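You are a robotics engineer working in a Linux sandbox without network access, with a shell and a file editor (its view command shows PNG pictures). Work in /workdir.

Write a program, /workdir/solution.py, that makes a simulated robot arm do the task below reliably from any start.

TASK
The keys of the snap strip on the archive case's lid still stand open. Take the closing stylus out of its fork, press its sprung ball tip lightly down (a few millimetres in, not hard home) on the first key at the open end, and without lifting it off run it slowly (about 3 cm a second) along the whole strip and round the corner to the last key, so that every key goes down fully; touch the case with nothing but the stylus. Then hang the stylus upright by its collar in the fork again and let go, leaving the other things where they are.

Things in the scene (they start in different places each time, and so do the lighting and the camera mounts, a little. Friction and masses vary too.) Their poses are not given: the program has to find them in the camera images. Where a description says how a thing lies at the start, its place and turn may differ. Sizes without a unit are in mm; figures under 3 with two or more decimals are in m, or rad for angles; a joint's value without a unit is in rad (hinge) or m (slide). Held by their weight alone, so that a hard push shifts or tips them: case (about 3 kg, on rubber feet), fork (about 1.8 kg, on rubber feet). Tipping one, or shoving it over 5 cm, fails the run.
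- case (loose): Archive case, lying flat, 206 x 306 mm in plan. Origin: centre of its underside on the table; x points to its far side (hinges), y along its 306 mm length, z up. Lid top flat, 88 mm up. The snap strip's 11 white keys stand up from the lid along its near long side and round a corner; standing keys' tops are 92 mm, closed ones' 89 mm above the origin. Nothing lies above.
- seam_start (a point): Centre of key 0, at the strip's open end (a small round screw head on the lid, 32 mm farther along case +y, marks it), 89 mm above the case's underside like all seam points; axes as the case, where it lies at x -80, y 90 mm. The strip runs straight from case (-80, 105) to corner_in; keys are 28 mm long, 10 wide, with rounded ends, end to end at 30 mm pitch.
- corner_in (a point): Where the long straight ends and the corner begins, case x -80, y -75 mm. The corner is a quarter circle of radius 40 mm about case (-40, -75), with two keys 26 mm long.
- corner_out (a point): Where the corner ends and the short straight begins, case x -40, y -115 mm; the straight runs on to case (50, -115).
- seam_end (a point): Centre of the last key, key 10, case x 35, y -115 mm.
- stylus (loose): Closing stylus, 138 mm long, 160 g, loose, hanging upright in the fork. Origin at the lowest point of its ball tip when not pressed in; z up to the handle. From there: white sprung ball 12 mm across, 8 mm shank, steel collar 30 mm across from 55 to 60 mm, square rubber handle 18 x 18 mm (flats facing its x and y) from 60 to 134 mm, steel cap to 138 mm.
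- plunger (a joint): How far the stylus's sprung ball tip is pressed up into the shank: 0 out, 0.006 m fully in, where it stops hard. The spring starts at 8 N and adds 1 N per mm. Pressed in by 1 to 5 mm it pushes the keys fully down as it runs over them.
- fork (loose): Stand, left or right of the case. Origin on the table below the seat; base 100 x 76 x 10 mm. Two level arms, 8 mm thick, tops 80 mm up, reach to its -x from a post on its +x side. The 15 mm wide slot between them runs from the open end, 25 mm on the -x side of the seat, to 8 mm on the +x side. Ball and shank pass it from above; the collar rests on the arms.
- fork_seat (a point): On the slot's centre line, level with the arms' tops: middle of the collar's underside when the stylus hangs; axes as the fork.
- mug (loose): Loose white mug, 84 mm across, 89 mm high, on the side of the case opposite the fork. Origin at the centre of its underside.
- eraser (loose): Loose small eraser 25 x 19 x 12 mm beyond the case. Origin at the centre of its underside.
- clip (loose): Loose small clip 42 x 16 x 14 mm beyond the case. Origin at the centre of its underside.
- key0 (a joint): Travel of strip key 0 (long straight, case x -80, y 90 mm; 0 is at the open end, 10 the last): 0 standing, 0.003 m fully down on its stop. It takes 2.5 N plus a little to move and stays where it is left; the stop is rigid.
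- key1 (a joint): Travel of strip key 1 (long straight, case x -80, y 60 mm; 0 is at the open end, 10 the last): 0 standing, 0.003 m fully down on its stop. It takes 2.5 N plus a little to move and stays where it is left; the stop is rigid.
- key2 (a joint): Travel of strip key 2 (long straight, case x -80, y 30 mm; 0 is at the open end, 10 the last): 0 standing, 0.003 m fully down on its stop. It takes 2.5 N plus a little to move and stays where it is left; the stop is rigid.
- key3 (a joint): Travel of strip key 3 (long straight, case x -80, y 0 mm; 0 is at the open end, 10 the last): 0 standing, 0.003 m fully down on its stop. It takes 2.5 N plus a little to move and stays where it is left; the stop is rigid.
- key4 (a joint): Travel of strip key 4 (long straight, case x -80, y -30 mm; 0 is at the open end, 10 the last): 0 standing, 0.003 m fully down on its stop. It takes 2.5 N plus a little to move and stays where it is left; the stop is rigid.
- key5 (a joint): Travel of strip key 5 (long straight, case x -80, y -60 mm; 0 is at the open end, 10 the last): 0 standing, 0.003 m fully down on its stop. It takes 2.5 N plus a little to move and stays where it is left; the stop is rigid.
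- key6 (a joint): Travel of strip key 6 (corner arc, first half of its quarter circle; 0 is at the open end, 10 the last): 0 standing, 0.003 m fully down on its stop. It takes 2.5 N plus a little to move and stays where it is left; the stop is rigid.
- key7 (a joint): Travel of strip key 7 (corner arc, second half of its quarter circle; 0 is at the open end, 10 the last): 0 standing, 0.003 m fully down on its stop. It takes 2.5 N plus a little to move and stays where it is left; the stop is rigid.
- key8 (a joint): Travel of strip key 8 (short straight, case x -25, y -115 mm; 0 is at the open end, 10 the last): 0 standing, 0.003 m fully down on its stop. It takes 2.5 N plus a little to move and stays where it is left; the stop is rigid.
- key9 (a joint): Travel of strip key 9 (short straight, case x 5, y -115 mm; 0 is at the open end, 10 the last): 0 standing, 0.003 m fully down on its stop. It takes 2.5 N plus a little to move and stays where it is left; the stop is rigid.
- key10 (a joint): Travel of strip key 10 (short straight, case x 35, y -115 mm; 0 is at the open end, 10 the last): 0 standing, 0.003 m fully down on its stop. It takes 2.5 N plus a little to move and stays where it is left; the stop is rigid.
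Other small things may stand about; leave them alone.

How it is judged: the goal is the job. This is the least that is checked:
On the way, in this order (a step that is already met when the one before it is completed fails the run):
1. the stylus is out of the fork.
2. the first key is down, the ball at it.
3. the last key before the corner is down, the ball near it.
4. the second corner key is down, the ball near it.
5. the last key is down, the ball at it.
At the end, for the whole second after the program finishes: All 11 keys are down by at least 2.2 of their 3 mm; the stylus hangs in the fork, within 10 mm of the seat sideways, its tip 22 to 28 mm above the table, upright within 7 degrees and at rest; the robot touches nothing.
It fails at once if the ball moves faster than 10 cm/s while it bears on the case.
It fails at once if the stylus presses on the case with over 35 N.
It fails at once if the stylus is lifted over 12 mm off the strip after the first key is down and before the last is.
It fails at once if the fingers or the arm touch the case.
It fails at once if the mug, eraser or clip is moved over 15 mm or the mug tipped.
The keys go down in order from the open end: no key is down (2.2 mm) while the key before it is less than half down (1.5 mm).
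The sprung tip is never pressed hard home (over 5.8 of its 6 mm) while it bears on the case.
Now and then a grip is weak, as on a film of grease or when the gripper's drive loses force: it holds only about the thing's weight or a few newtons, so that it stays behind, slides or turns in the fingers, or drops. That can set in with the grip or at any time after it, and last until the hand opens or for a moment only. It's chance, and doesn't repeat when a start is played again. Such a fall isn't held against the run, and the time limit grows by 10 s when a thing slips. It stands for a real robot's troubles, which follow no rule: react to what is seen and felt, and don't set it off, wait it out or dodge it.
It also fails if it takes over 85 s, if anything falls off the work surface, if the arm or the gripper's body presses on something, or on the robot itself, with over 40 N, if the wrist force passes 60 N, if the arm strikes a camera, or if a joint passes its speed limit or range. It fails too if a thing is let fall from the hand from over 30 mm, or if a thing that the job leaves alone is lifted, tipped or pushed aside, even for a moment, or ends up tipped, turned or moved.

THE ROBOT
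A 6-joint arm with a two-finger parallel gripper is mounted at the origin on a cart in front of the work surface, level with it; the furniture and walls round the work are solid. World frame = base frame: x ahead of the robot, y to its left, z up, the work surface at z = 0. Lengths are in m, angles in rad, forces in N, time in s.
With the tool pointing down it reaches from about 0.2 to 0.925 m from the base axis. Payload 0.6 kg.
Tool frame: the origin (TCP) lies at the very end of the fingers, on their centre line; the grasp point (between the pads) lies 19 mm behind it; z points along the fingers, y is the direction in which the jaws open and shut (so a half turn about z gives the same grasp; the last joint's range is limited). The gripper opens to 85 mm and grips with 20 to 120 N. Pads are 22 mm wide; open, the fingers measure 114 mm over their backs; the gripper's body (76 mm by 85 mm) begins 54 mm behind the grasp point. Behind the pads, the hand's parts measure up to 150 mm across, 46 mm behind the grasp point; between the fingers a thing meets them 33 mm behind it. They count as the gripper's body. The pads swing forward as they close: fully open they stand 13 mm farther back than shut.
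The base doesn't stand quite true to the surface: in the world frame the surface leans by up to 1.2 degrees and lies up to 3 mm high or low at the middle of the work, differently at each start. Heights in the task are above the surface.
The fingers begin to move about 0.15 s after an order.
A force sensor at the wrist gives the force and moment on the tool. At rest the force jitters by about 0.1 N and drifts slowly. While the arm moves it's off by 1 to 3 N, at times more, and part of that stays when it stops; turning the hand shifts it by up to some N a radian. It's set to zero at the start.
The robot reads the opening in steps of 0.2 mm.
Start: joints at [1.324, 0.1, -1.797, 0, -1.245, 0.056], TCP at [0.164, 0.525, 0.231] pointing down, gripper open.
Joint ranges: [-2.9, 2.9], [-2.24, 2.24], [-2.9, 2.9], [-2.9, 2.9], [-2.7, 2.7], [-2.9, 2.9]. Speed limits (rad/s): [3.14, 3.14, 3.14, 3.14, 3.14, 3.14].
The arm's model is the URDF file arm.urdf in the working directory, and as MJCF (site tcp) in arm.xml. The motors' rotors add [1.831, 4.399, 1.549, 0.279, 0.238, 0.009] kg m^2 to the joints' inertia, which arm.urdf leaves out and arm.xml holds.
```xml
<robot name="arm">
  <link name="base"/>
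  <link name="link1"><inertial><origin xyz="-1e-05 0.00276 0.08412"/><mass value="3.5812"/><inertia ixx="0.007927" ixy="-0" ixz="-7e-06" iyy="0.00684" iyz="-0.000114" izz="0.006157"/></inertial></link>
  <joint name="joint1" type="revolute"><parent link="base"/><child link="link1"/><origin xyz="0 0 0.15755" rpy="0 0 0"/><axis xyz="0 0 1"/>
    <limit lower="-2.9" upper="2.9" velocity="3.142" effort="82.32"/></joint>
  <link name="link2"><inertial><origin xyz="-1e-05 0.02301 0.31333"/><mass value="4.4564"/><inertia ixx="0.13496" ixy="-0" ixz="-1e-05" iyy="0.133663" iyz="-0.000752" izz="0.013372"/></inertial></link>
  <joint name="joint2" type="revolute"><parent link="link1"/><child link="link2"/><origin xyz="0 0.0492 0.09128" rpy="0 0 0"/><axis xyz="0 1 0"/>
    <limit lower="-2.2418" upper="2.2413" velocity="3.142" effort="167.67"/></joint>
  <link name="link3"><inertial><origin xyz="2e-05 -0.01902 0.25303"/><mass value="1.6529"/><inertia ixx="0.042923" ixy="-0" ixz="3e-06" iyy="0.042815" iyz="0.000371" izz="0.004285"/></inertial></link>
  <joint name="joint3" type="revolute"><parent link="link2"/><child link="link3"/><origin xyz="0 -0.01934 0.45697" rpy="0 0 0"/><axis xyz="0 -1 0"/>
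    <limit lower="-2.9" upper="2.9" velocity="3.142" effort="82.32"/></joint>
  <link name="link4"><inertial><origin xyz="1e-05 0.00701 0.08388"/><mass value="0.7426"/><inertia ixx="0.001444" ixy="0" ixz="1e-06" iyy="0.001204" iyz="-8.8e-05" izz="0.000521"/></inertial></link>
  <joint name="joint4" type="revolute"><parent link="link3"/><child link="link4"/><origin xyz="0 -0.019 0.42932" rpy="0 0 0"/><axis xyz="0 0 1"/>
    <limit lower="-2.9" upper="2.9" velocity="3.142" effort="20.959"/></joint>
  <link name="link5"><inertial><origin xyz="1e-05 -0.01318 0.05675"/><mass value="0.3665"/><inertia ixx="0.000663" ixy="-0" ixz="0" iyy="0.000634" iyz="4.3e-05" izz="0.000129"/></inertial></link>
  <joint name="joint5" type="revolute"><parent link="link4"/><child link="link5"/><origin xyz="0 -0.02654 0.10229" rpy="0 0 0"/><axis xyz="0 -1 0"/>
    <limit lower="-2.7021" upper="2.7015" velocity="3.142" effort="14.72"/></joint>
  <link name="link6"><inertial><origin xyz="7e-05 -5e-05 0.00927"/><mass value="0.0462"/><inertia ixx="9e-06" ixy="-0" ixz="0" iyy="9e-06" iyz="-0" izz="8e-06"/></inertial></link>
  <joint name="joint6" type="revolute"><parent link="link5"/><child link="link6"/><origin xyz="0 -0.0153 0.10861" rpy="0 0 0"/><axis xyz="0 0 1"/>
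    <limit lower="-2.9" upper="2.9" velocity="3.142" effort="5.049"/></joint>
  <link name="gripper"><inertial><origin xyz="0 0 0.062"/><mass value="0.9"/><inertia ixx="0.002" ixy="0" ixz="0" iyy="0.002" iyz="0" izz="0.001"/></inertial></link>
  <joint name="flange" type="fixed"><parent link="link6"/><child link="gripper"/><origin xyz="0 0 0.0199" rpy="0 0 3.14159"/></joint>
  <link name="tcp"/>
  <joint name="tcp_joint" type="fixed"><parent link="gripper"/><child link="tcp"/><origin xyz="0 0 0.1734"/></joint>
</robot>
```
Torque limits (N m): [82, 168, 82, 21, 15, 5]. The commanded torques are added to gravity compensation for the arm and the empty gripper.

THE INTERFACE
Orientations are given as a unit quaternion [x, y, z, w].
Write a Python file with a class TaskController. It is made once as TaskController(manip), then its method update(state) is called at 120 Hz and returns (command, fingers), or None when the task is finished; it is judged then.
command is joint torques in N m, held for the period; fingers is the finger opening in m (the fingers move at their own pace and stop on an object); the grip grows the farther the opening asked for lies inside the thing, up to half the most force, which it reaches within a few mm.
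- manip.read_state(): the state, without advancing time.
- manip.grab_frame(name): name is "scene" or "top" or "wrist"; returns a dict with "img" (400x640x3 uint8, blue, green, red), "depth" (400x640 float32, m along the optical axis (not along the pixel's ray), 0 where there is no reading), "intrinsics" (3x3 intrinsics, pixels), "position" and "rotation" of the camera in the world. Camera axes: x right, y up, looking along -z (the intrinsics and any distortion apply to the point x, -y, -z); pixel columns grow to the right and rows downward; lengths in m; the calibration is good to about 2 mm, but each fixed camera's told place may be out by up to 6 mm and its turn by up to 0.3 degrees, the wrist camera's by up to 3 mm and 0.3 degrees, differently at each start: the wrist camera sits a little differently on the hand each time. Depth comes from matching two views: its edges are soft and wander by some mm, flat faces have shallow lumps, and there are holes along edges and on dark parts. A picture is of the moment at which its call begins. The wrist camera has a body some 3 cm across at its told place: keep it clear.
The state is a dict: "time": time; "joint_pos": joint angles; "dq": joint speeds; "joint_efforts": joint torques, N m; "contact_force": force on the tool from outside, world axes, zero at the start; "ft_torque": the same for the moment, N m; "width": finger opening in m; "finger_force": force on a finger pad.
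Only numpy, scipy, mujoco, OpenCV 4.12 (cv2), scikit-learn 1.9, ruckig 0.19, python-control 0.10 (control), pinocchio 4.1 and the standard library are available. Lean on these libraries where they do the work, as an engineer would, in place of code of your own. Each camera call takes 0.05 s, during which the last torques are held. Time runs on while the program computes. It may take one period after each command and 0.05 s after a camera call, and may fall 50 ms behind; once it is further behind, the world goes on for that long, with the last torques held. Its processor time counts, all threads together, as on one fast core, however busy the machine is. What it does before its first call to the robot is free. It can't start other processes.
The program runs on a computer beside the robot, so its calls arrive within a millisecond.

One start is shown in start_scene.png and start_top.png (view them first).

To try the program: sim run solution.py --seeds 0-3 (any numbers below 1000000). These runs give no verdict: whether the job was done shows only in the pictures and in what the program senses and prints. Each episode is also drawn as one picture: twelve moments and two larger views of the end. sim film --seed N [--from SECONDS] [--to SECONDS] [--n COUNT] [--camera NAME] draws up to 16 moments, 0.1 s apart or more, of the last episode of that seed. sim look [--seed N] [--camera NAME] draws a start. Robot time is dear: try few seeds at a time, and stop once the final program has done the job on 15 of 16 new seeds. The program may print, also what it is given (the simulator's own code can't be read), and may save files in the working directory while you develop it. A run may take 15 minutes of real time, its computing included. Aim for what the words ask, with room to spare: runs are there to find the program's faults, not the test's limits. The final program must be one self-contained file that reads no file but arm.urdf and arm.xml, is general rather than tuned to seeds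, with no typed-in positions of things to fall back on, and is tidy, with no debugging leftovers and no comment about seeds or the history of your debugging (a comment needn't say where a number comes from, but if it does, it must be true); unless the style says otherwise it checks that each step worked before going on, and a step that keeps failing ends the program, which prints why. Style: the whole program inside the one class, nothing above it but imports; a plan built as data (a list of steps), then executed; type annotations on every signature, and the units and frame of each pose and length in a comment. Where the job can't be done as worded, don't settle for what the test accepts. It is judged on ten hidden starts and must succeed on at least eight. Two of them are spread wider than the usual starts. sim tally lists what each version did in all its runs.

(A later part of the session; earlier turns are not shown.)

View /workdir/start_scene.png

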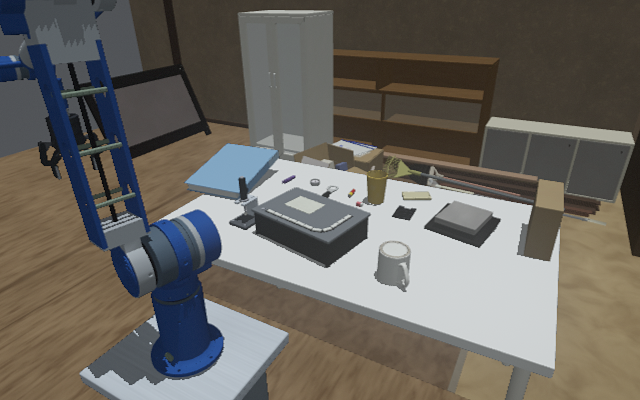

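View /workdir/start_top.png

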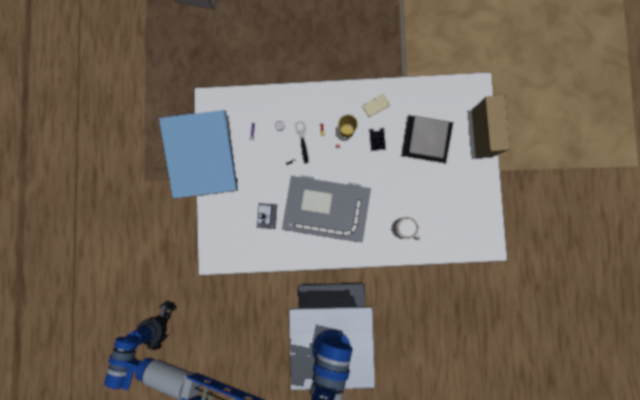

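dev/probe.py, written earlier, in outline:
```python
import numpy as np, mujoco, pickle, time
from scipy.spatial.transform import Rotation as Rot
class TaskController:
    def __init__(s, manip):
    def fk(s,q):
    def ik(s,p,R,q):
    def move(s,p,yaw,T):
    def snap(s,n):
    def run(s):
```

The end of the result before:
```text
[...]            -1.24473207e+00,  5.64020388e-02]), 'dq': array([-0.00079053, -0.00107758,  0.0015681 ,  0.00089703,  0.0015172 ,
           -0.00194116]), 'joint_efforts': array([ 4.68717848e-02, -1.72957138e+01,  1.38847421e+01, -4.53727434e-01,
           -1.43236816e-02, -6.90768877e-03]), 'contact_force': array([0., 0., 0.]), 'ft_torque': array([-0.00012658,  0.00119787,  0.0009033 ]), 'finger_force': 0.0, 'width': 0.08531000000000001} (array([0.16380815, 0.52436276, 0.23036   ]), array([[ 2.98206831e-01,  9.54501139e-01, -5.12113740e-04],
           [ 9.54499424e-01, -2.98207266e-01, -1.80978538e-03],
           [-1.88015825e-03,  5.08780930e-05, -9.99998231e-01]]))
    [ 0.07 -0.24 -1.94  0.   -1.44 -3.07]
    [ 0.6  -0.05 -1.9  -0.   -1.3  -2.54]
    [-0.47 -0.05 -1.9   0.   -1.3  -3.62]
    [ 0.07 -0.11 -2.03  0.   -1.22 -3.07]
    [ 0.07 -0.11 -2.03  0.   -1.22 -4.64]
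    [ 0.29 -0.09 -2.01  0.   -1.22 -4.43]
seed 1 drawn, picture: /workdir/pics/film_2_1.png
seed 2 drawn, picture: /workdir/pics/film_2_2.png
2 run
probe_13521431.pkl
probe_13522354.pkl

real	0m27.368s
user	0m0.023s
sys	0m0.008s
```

```bash
cd /workdir; cat > dev/a1.py <<'E'
import pickle,glob,numpy as np,cv2,sys
sys.path.insert(0,'dev')
from probe import TaskController as T
np.set_printoptions(precision=4,suppress=True,linewidth=150)
t=T(None)
for k,fn in enumerate(sorted(glob.glob('data/probe*'))):
    fr,log=pickle.load(open(fn,'rb')); log=np.array(log)
    ims=[]
    for f in fr:
        if f['name']=='wrist':
            p,R,_=t.fk(f['q']); print('w',R.T@(f['position']-p),(R.T@np.array(f['rotation'])).ravel() if np.size(f['rotation'])==9 else f['rotation'])
        else: print(f['name'],f['position'],f['rotation'],f['intrinsics'].ravel(),f.keys())
        d=f['depth']; lo,hi=np.percentile(d[d>0],[2,90])
        dv=cv2.applyColorMap(np.uint8(np.clip((d-lo)/(hi-lo),0,1)*255),cv2.COLORMAP_JET); dv[d==0]=0
        ims.append(np.hstack([f['img'],dv]))
    print(f['intrinsics'])
    s=[ims[i] for i in (0,2,5,7,8,9,10,11)]
    cv2.imwrite(f'm{k}.png',np.vstack([np.hstack(s[2*i:2*i+2]) for i in range(4)]))
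import matplotlib; matplotlib.use('Agg'); import matplotlib.pyplot as P
f,a=P.subplots(6,1,figsize=(16,14)); T=log[:,0]
a[0].plot(T,(log[:,13:18]-log[:,1:6])*1e3); a[1].plot(T,log[:,7:13]); a[2].plot(T,log[:,31:36]); a[3].plot(T,log[:,43:46]);a[4].plot(T,log[:,46:49]); a[5].plot(T,log[:,[49,51]])
P.savefig('p.png')
print(np.unique(np.diff(T).round(4),return_counts=True))
E
python dev/a1.py
```

View /workdir/m0.png

View /workdir/p.png

```text
top [0.5001 0.0032 1.5904] [-0.0111  0.0154  0.7137 -0.7002] [411.01     0.     324.7138   0.     411.01   198.8817   0.       0.       1.    ] dict_keys(['img', 'depth', 'intrinsics', 'position', 'rotation', 'name', 'q'])
top [0.5001 0.0032 1.5904] [-0.0111  0.0154  0.7137 -0.7002] [411.01     0.     324.7138   0.     411.01   198.8817   0.       0.       1.    ] dict_keys(['img', 'depth', 'intrinsics', 'position', 'rotation', 'name', 'q'])
scene [-0.4021 -0.5751  0.6836] [ 0.4499 -0.2551 -0.4318  0.739 ] [420.3398   0.     317.1853   0.     420.3398 200.6951   0.       0.       1.    ] dict_keys(['img', 'depth', 'intrinsics', 'position', 'rotation', 'name', 'q'])
scene [-0.4021 -0.5751  0.6836] [ 0.4499 -0.2551 -0.4318  0.739 ] [420.3398   0.     317.1853   0.     420.3398 200.6951   0.       0.       1.    ] dict_keys(['img', 'depth', 'intrinsics', 'position', 'rotation', 'name', 'q'])
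w [ 0.0669  0.0066 -0.1419] [-0.1327  0.0202 -0.1496  0.9796]
w [ 0.0669  0.0066 -0.1419] [-0.1017 -0.086   0.6395  0.7572]
w [ 0.0669  0.0066 -0.1419] [-0.1017 -0.086   0.6395  0.7572]
w [ 0.0669  0.0066 -0.1419] [-0.0944 -0.094   0.6989  0.7027]
w [ 0.0669  0.0066 -0.1419] [-0.1215 -0.0551  0.4113  0.9017]
w [ 0.0669  0.0066 -0.1419] [-0.1022 -0.0856  0.6379  0.7585]
w [ 0.0669  0.0066 -0.1419] [-0.1027 -0.0852  0.6383  0.7581]
w [ 0.0669  0.0066 -0.1419] [-0.0929 -0.0959  0.7167  0.6845]
[[332.9622   0.     322.2189]
 [  0.     332.9622 197.0127]
 [  0.       0.       1.    ]]
top [ 0.4544 -0.0285  1.6167] [-0.0333  0.0208  0.7171 -0.6959] [411.01     0.     324.7138   0.     411.01   198.8817   0.       0.       1.    ] dict_keys(['img', 'depth', 'intrinsics', 'position', 'rotation', 'name', 'q'])
top [ 0.4544 -0.0285  1.6167] [-0.0333  0.0208  0.7171 -0.6959] [411.01     0.     324.7138   0.     411.01   198.8817   0.       0.       1.    ] dict_keys(['img', 'depth', 'intrinsics', 'position', 'rotation', 'name', 'q'])
scene [-0.4365 -0.6038  0.6604] [ 0.4559 -0.2598 -0.4284  0.7356] [420.3398   0.     317.1853   0.     420.3398 200.6951   0.       0.       1.    ] dict_keys(['img', 'depth', 'intrinsics', 'position', 'rotation', 'name', 'q'])
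scene [-0.4365 -0.6038  0.6604] [ 0.4559 -0.2598 -0.4284  0.7356] [420.3398   0.     317.1853   0.     420.3398 200.6951   0.       0.       1.    ] dict_keys(['img', 'depth', 'intrinsics', 'position', 'rotation', 'name', 'q'])
w [ 0.0669  0.0066 -0.1419] [-0.1327  0.0202 -0.1496  0.9796]
w [ 0.0669  0.0066 -0.1419] [-0.1018 -0.086   0.6395  0.7572]
w [ 0.0669  0.0066 -0.1419] [-0.1018 -0.086   0.6395  0.7572]
w [ 0.0669  0.0066 -0.1419] [-0.0944 -0.094   0.6989  0.7027]
w [ 0.0669  0.0066 -0.1419] [-0.1216 -0.0551  0.4113  0.9017]
w [ 0.0669  0.0066 -0.1419] [-0.1023 -0.0856  0.6379  0.7585]
w [ 0.0669  0.0066 -0.1419] [-0.1027 -0.0852  0.6383  0.7581]
w [ 0.0669  0.0066 -0.1419] [-0.0929 -0.0959  0.7166  0.6845]
[[332.9622   0.     322.2189]
 [  0.     332.9622 197.0127]
 [  0.       0.       1.    ]]
(array([0.0083, 0.0084, 0.0583, 0.0584]), array([1351,  676,    8,    4]))
```

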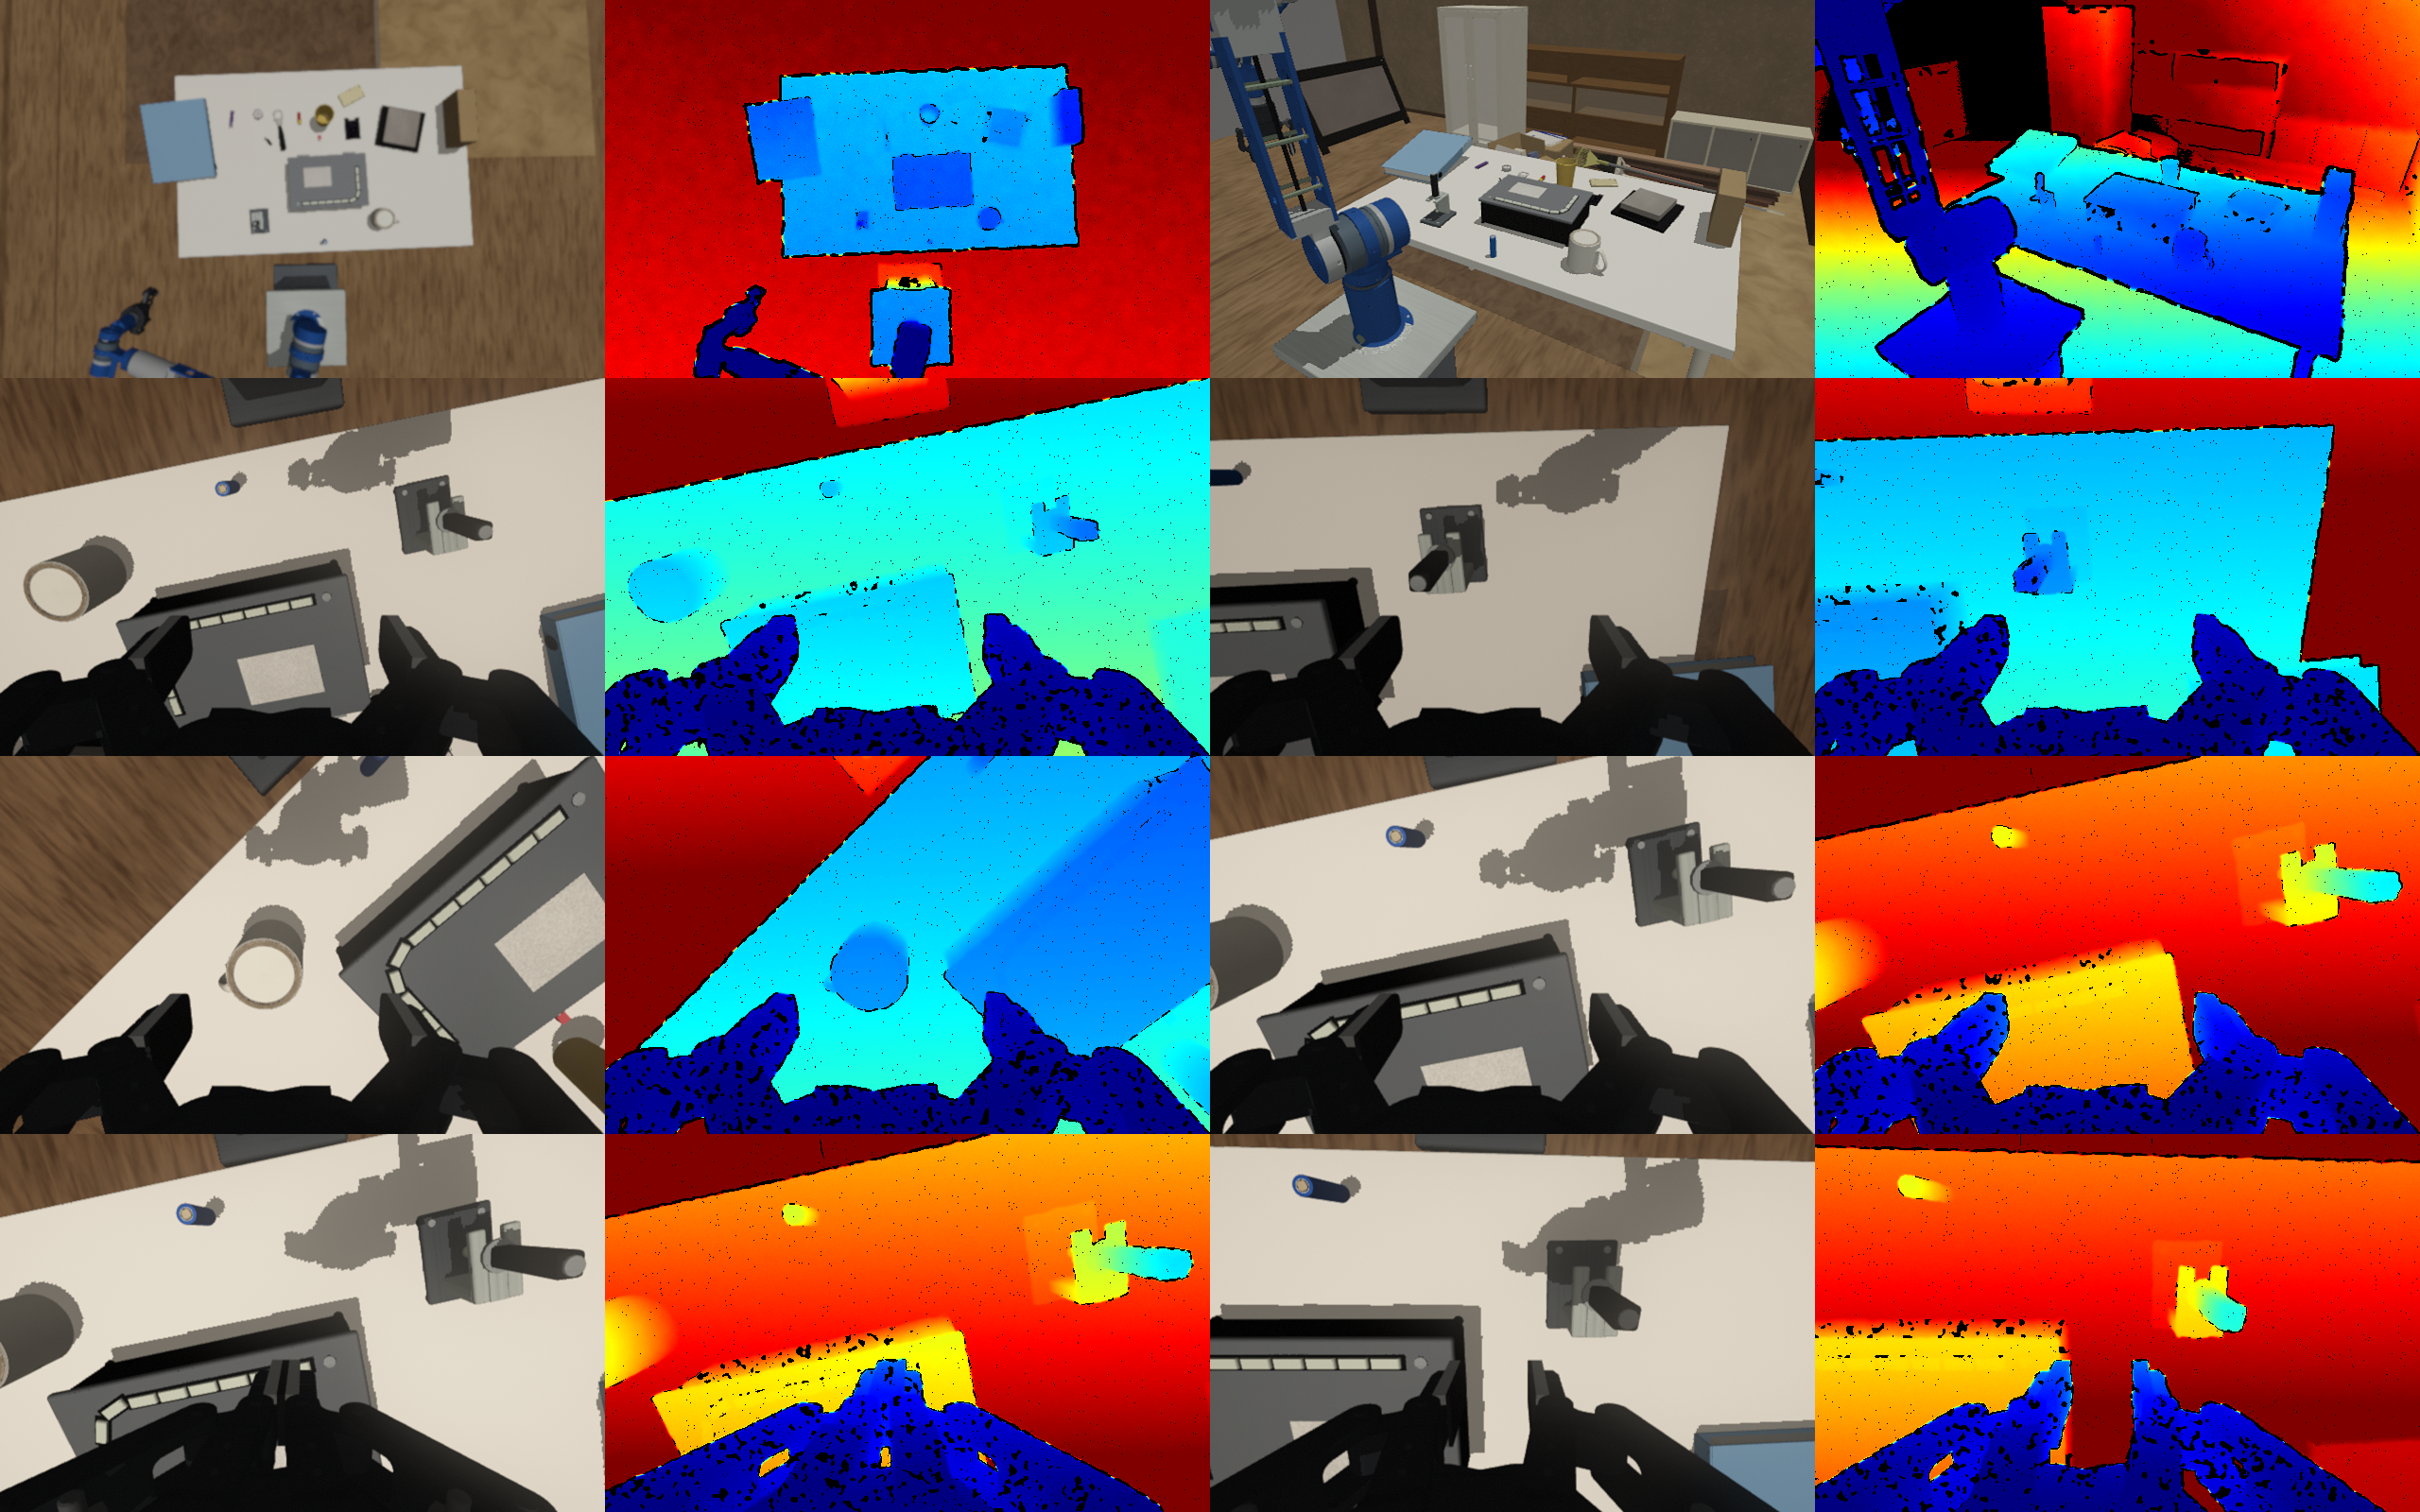

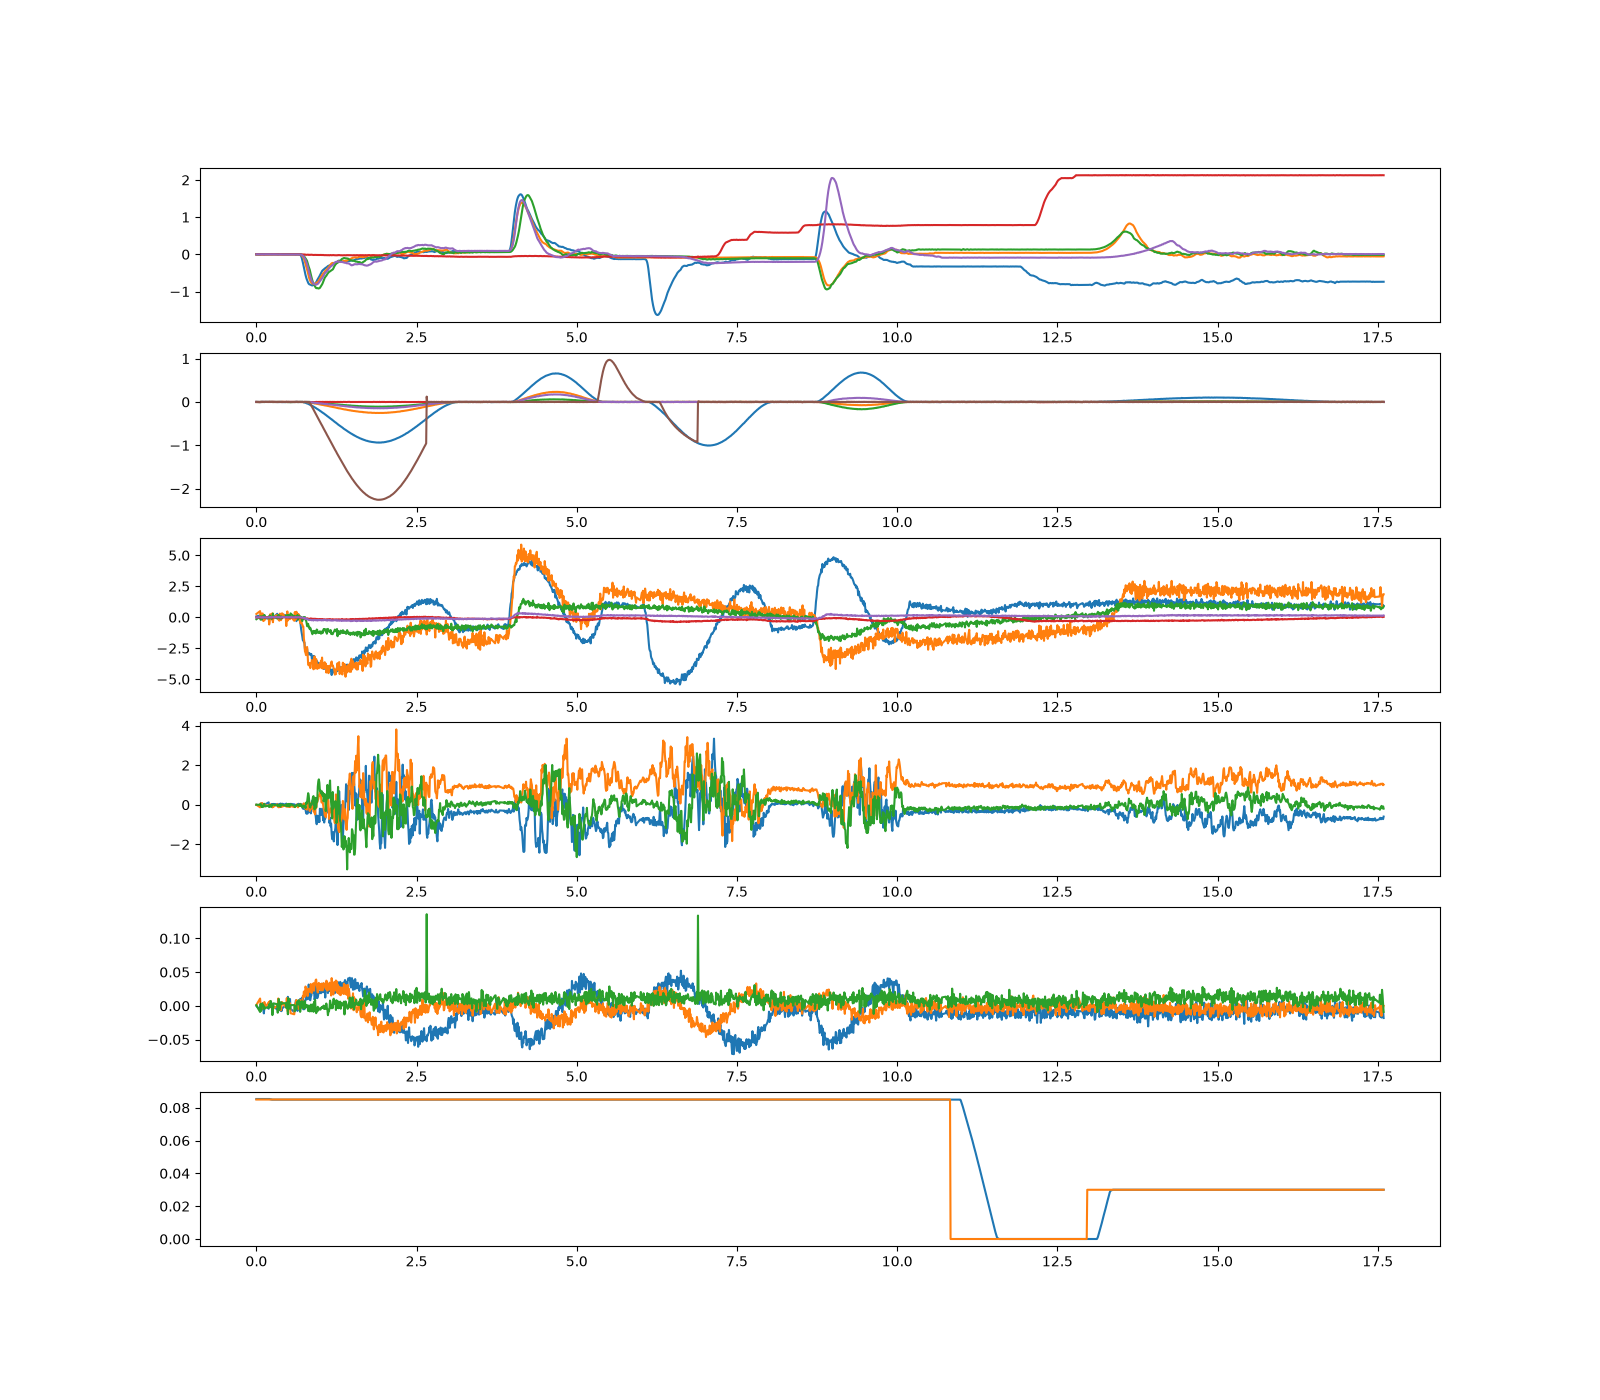

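```bash
cd /workdir; cat > dev/a2.py <<'E'
import pickle,glob,numpy as np,cv2,sys
from scipy.spatial.transform import Rotation as Rot
import matplotlib; matplotlib.use('Agg'); import matplotlib.pyplot as P
np.set_printoptions(precision=4,suppress=True,linewidth=150)
def cloud(f):
    K=f['intrinsics']; v,u=np.mgrid[:400,:640]; d=f['depth']
    c=np.stack([(u-K[0,2])/K[0,0]*d,-(v-K[1,2])/K[1,1]*d,-d],-1)
    return (c@Rot.from_quat(f['rotation']).as_matrix().T+f['position'])[d>0]
fig,a=P.subplots(2,4,figsize=(24,11))
for k,fn in enumerate(sorted(glob.glob('data/probe*'))):
    fr,log=pickle.load(open(fn,'rb'))
    for j,i in enumerate((0,2,5,11)):
        p=cloud(fr[i]); p=p[(p[:,0]>.15)&(p[:,0]<1)&(abs(p[:,1])<.6)&(p[:,2]>-.05)&(p[:,2]<.19)]
        s=p[abs(p[:,2])<.02]
        for th in (.02,.008,.004,.003):
            A=np.c_[s[:,:2]-[.5,0],np.ones(len(s))]; c=np.linalg.lstsq(A,s[:,2],rcond=None)[0]; r=s[:,2]-A@c; s=s[abs(r)<th]
        print(k,i,c,r.std())
        h=p[:,2]-np.c_[p[:,:2]-[.5,0],np.ones(len(p))]@c
        print('  lid',np.median(h[(abs(h-.088)<.01)]))
        o=np.argsort(h); a[k,j].scatter(-p[o,1],p[o,0],c=h[o],s=3,cmap='nipy_spectral',vmin=-.01,vmax=.17); a[k,j].set_aspect(1)
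P.tight_layout();P.savefig('p.png')
f=fr[11]; cv2.imwrite('m0.png',cv2.resize(np.hstack([fr[7]['img'],fr[8]['img']]),None,fx=2,fy=2,interpolation=cv2.INTER_CUBIC))
E
python dev/a2.py
```

View /workdir/p.png

View /workdir/m0.png

```text
0 0 [-0.0162  0.0016 -0.0064] 0.0021799525106738662
  lid 0.0878489876793511
0 2 [-0.0134  0.0031  0.0011] 0.001817168602036181
  lid 0.08843154466899993
0 5 [-0.0146 -0.0028  0.0022] 0.0009333198464910683
  lid 0.088026172124612
0 11 [-0.014  -0.0022  0.0021] 0.0008260990458964577
  lid 0.08808856406219795
1 0 [0.0065 0.0148 0.001 ] 0.0021923638602989234
  lid 0.08816221334835644
1 2 [ 0.0056  0.0194 -0.0006] 0.0018707155968035753
  lid 0.08764281383289652
1 5 [ 0.0049  0.0159 -0.0009] 0.0009384139686953563
  lid 0.08812183759948183
1 11 [ 0.0046  0.0161 -0.0013] 0.0008376836302639364
  lid 0.08812427491414246
```

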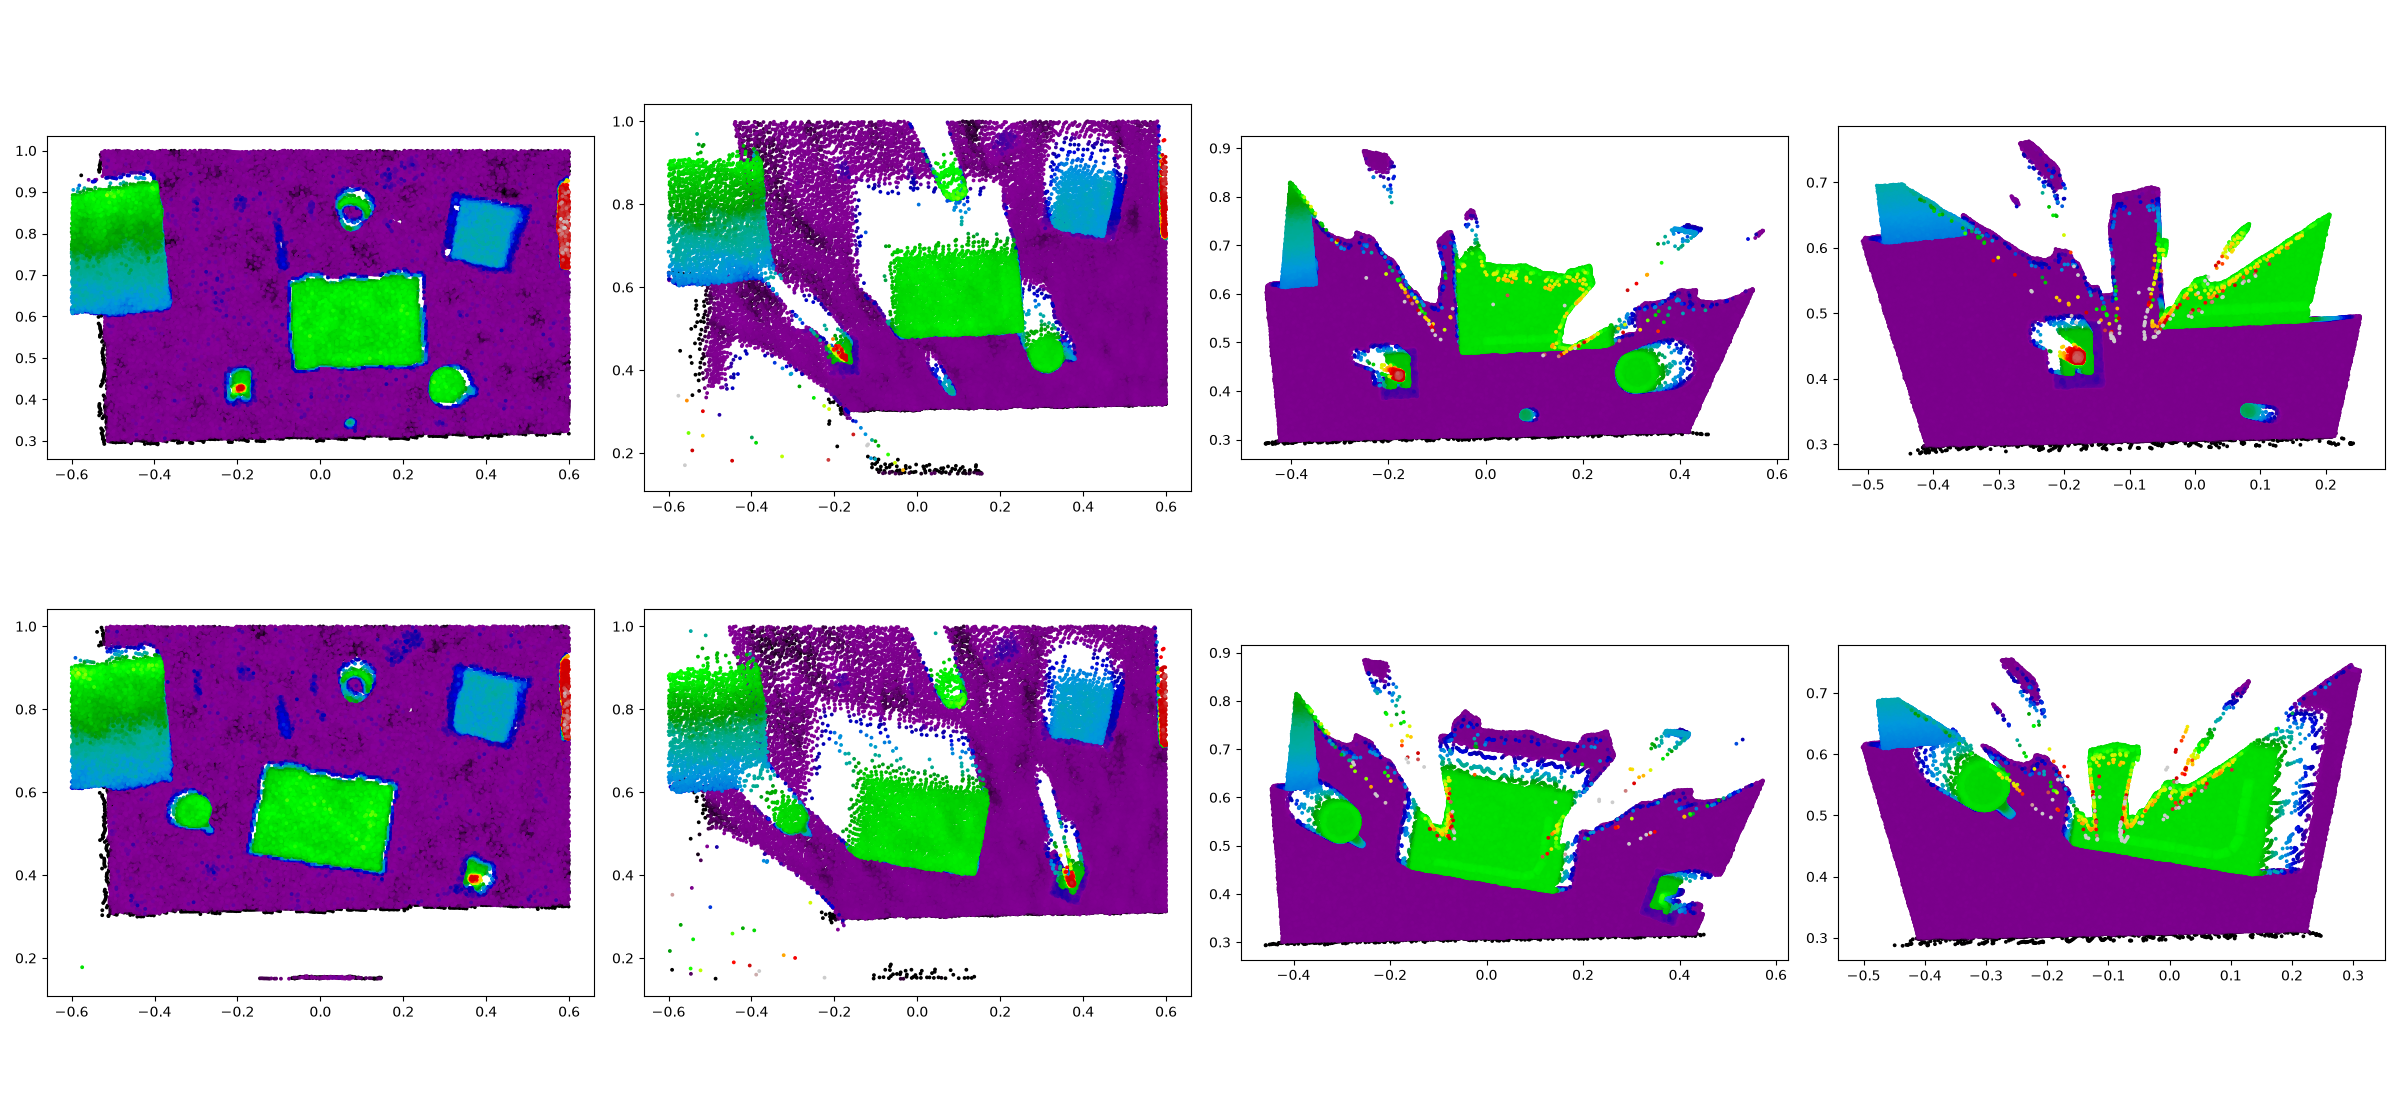

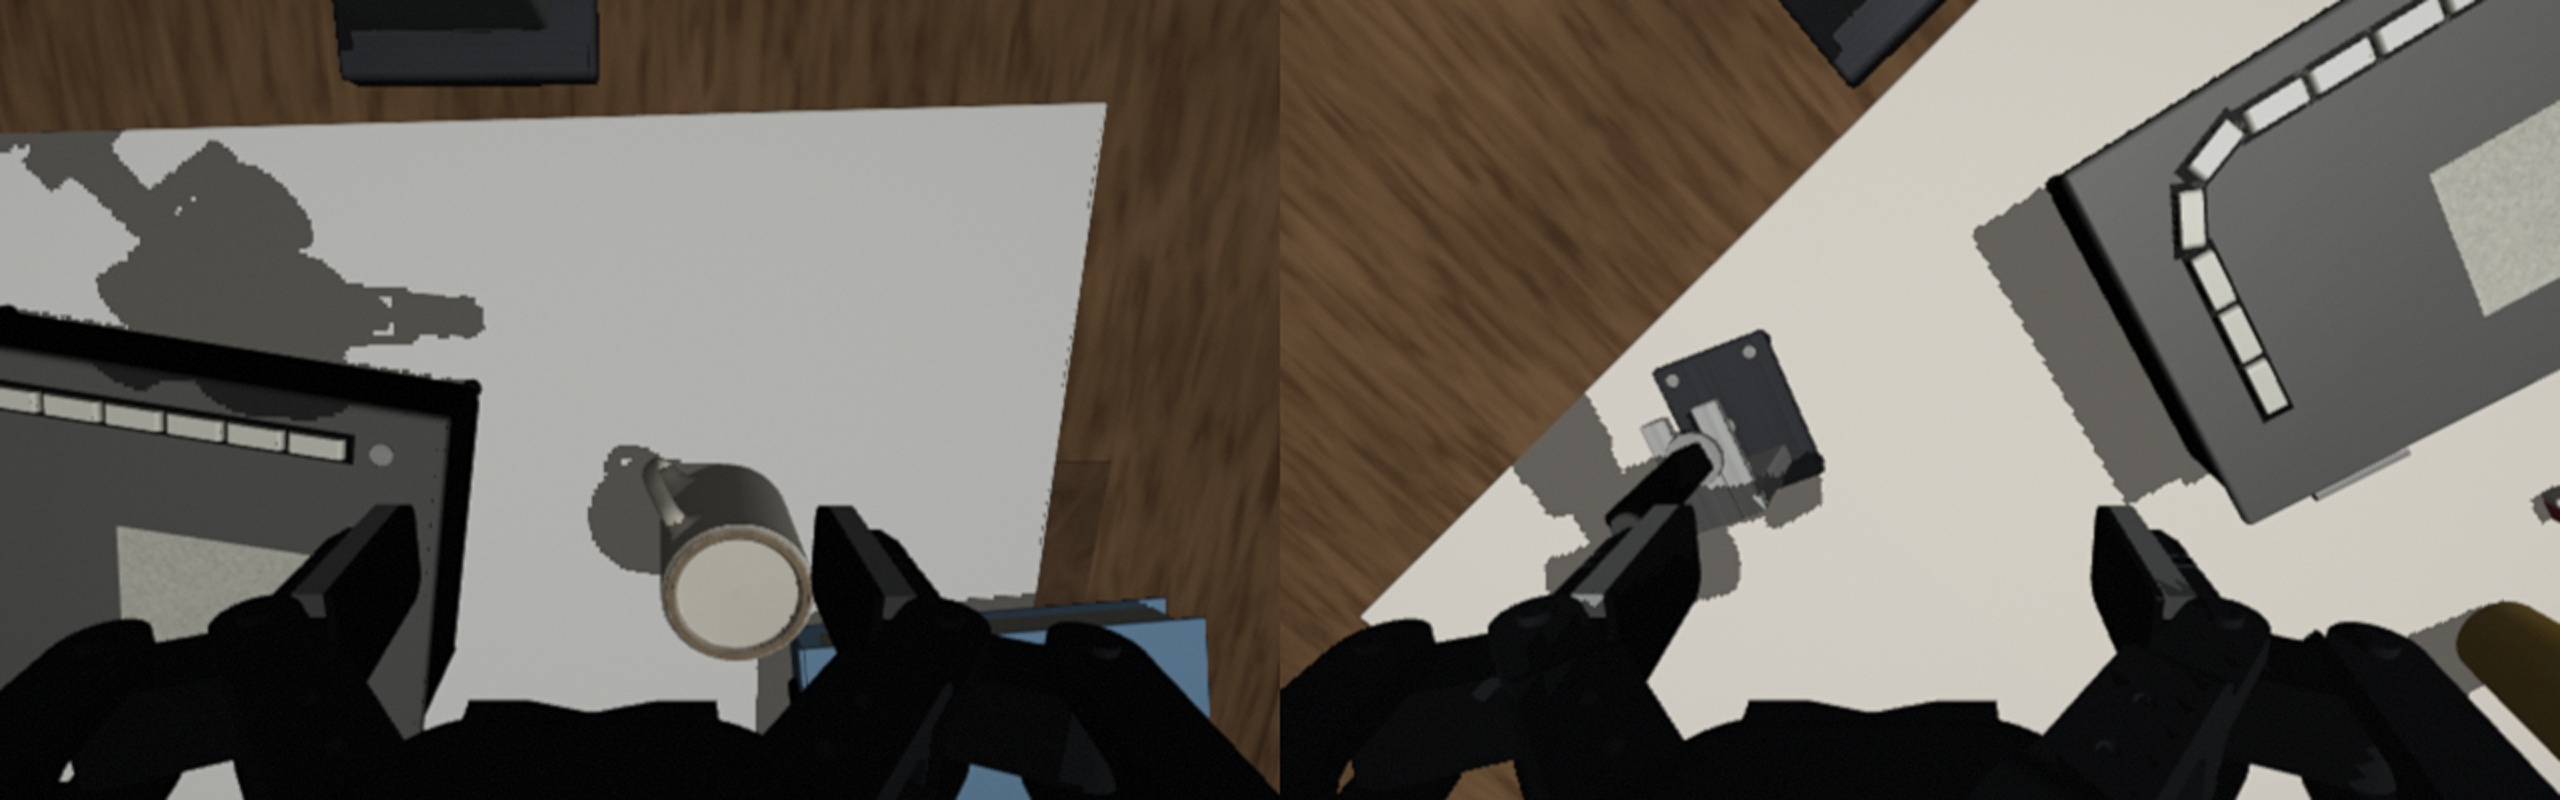

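```bash
cd /workdir; cat > dev/a3.py <<'E'
import pickle,glob,numpy as np,mujoco
from scipy.signal import savgol_filter
import matplotlib; matplotlib.use('Agg'); import matplotlib.pyplot as P
np.set_printoptions(precision=4,suppress=True,linewidth=150)
m=mujoco.MjModel.from_xml_path('arm.xml'); d=mujoco.MjData(m); m.opt.disableflags|=int(mujoco.mjtDisableBit.mjDSBL_CONSTRAINT)
fig,a=P.subplots(2,6,figsize=(24,9))
for k,fn in enumerate(sorted(glob.glob('data/probe*'))):
    fr,L=pickle.load(open(fn,'rb')); L=np.array(L)
    q,dq,tau,eff=L[:,1:7],L[:,7:13],L[:,31:37],L[:,37:43]
    acc=savgol_filter(dq,15,2,deriv=1,delta=1/120,axis=0); R=[];G=[]
    for i in range(len(L)):
        d.qpos[:]=q[i]; d.qvel[:]=0; d.qacc[:]=0; mujoco.mj_inverse(m,d); g=d.qfrc_inverse.copy()
        d.qvel[:]=dq[i]; d.qacc[:]=acc[i]; mujoco.mj_inverse(m,d); R.append(tau[i]-(d.qfrc_inverse-g)); G.append(g)
    R=savgol_filter(np.array(R),9,1,axis=0); G=np.array(G)
    for j in range(6):
        s=(abs(dq[:,j])>.01)&(L[:,0]<(99 if j<5 else 2.5))
        a[k,j].plot(dq[s|(j<5),j],R[s|(j<5),j],'.',ms=2)
        if s.sum()>20: print(j,np.linalg.lstsq(np.c_[np.sign(dq[s,j]),dq[s,j],np.ones(s.sum())],R[s,j],rcond=None)[0])
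    x=(eff-G)[:,1]; t=tau[:,1]; x=np.diff(x); t=np.diff(t)
    print([round(np.corrcoef(x[5+l:len(x)-5+l],t[5:-5])[0,1],2) for l in range(-1,5)], q[:50].std(0),dq[:50].std(0))
P.tight_layout();P.savefig('p.png')
E
python dev/a3.py
```

View /workdir/p.png

```text
0 [ 1.0616  0.7909 -0.0178]
1 [ 2.1078  1.9169 -0.0138]
2 [ 0.916   0.5833 -0.0038]
4 [0.1567 0.0995 0.0009]
5 [ 0.0417  0.1295 -0.0417]
[np.float64(0.04), np.float64(-0.52), np.float64(1.0), np.float64(-0.51), np.float64(0.04), np.float64(0.04)] [0. 0. 0. 0. 0. 0.] [0.0013 0.0013 0.0014 0.0014 0.0013 0.0012]
0 [ 1.0607  0.7924 -0.0168]
1 [ 2.1175  1.8951 -0.0127]
2 [ 0.9139  0.603  -0.0031]
4 [0.1567 0.1016 0.0008]
5 [ 0.0417  0.1295 -0.0417]
[np.float64(0.02), np.float64(-0.51), np.float64(1.0), np.float64(-0.49), np.float64(0.02), np.float64(0.06)] [0. 0. 0. 0. 0. 0.] [0.0013 0.0013 0.0014 0.0012 0.0013 0.0015]
```

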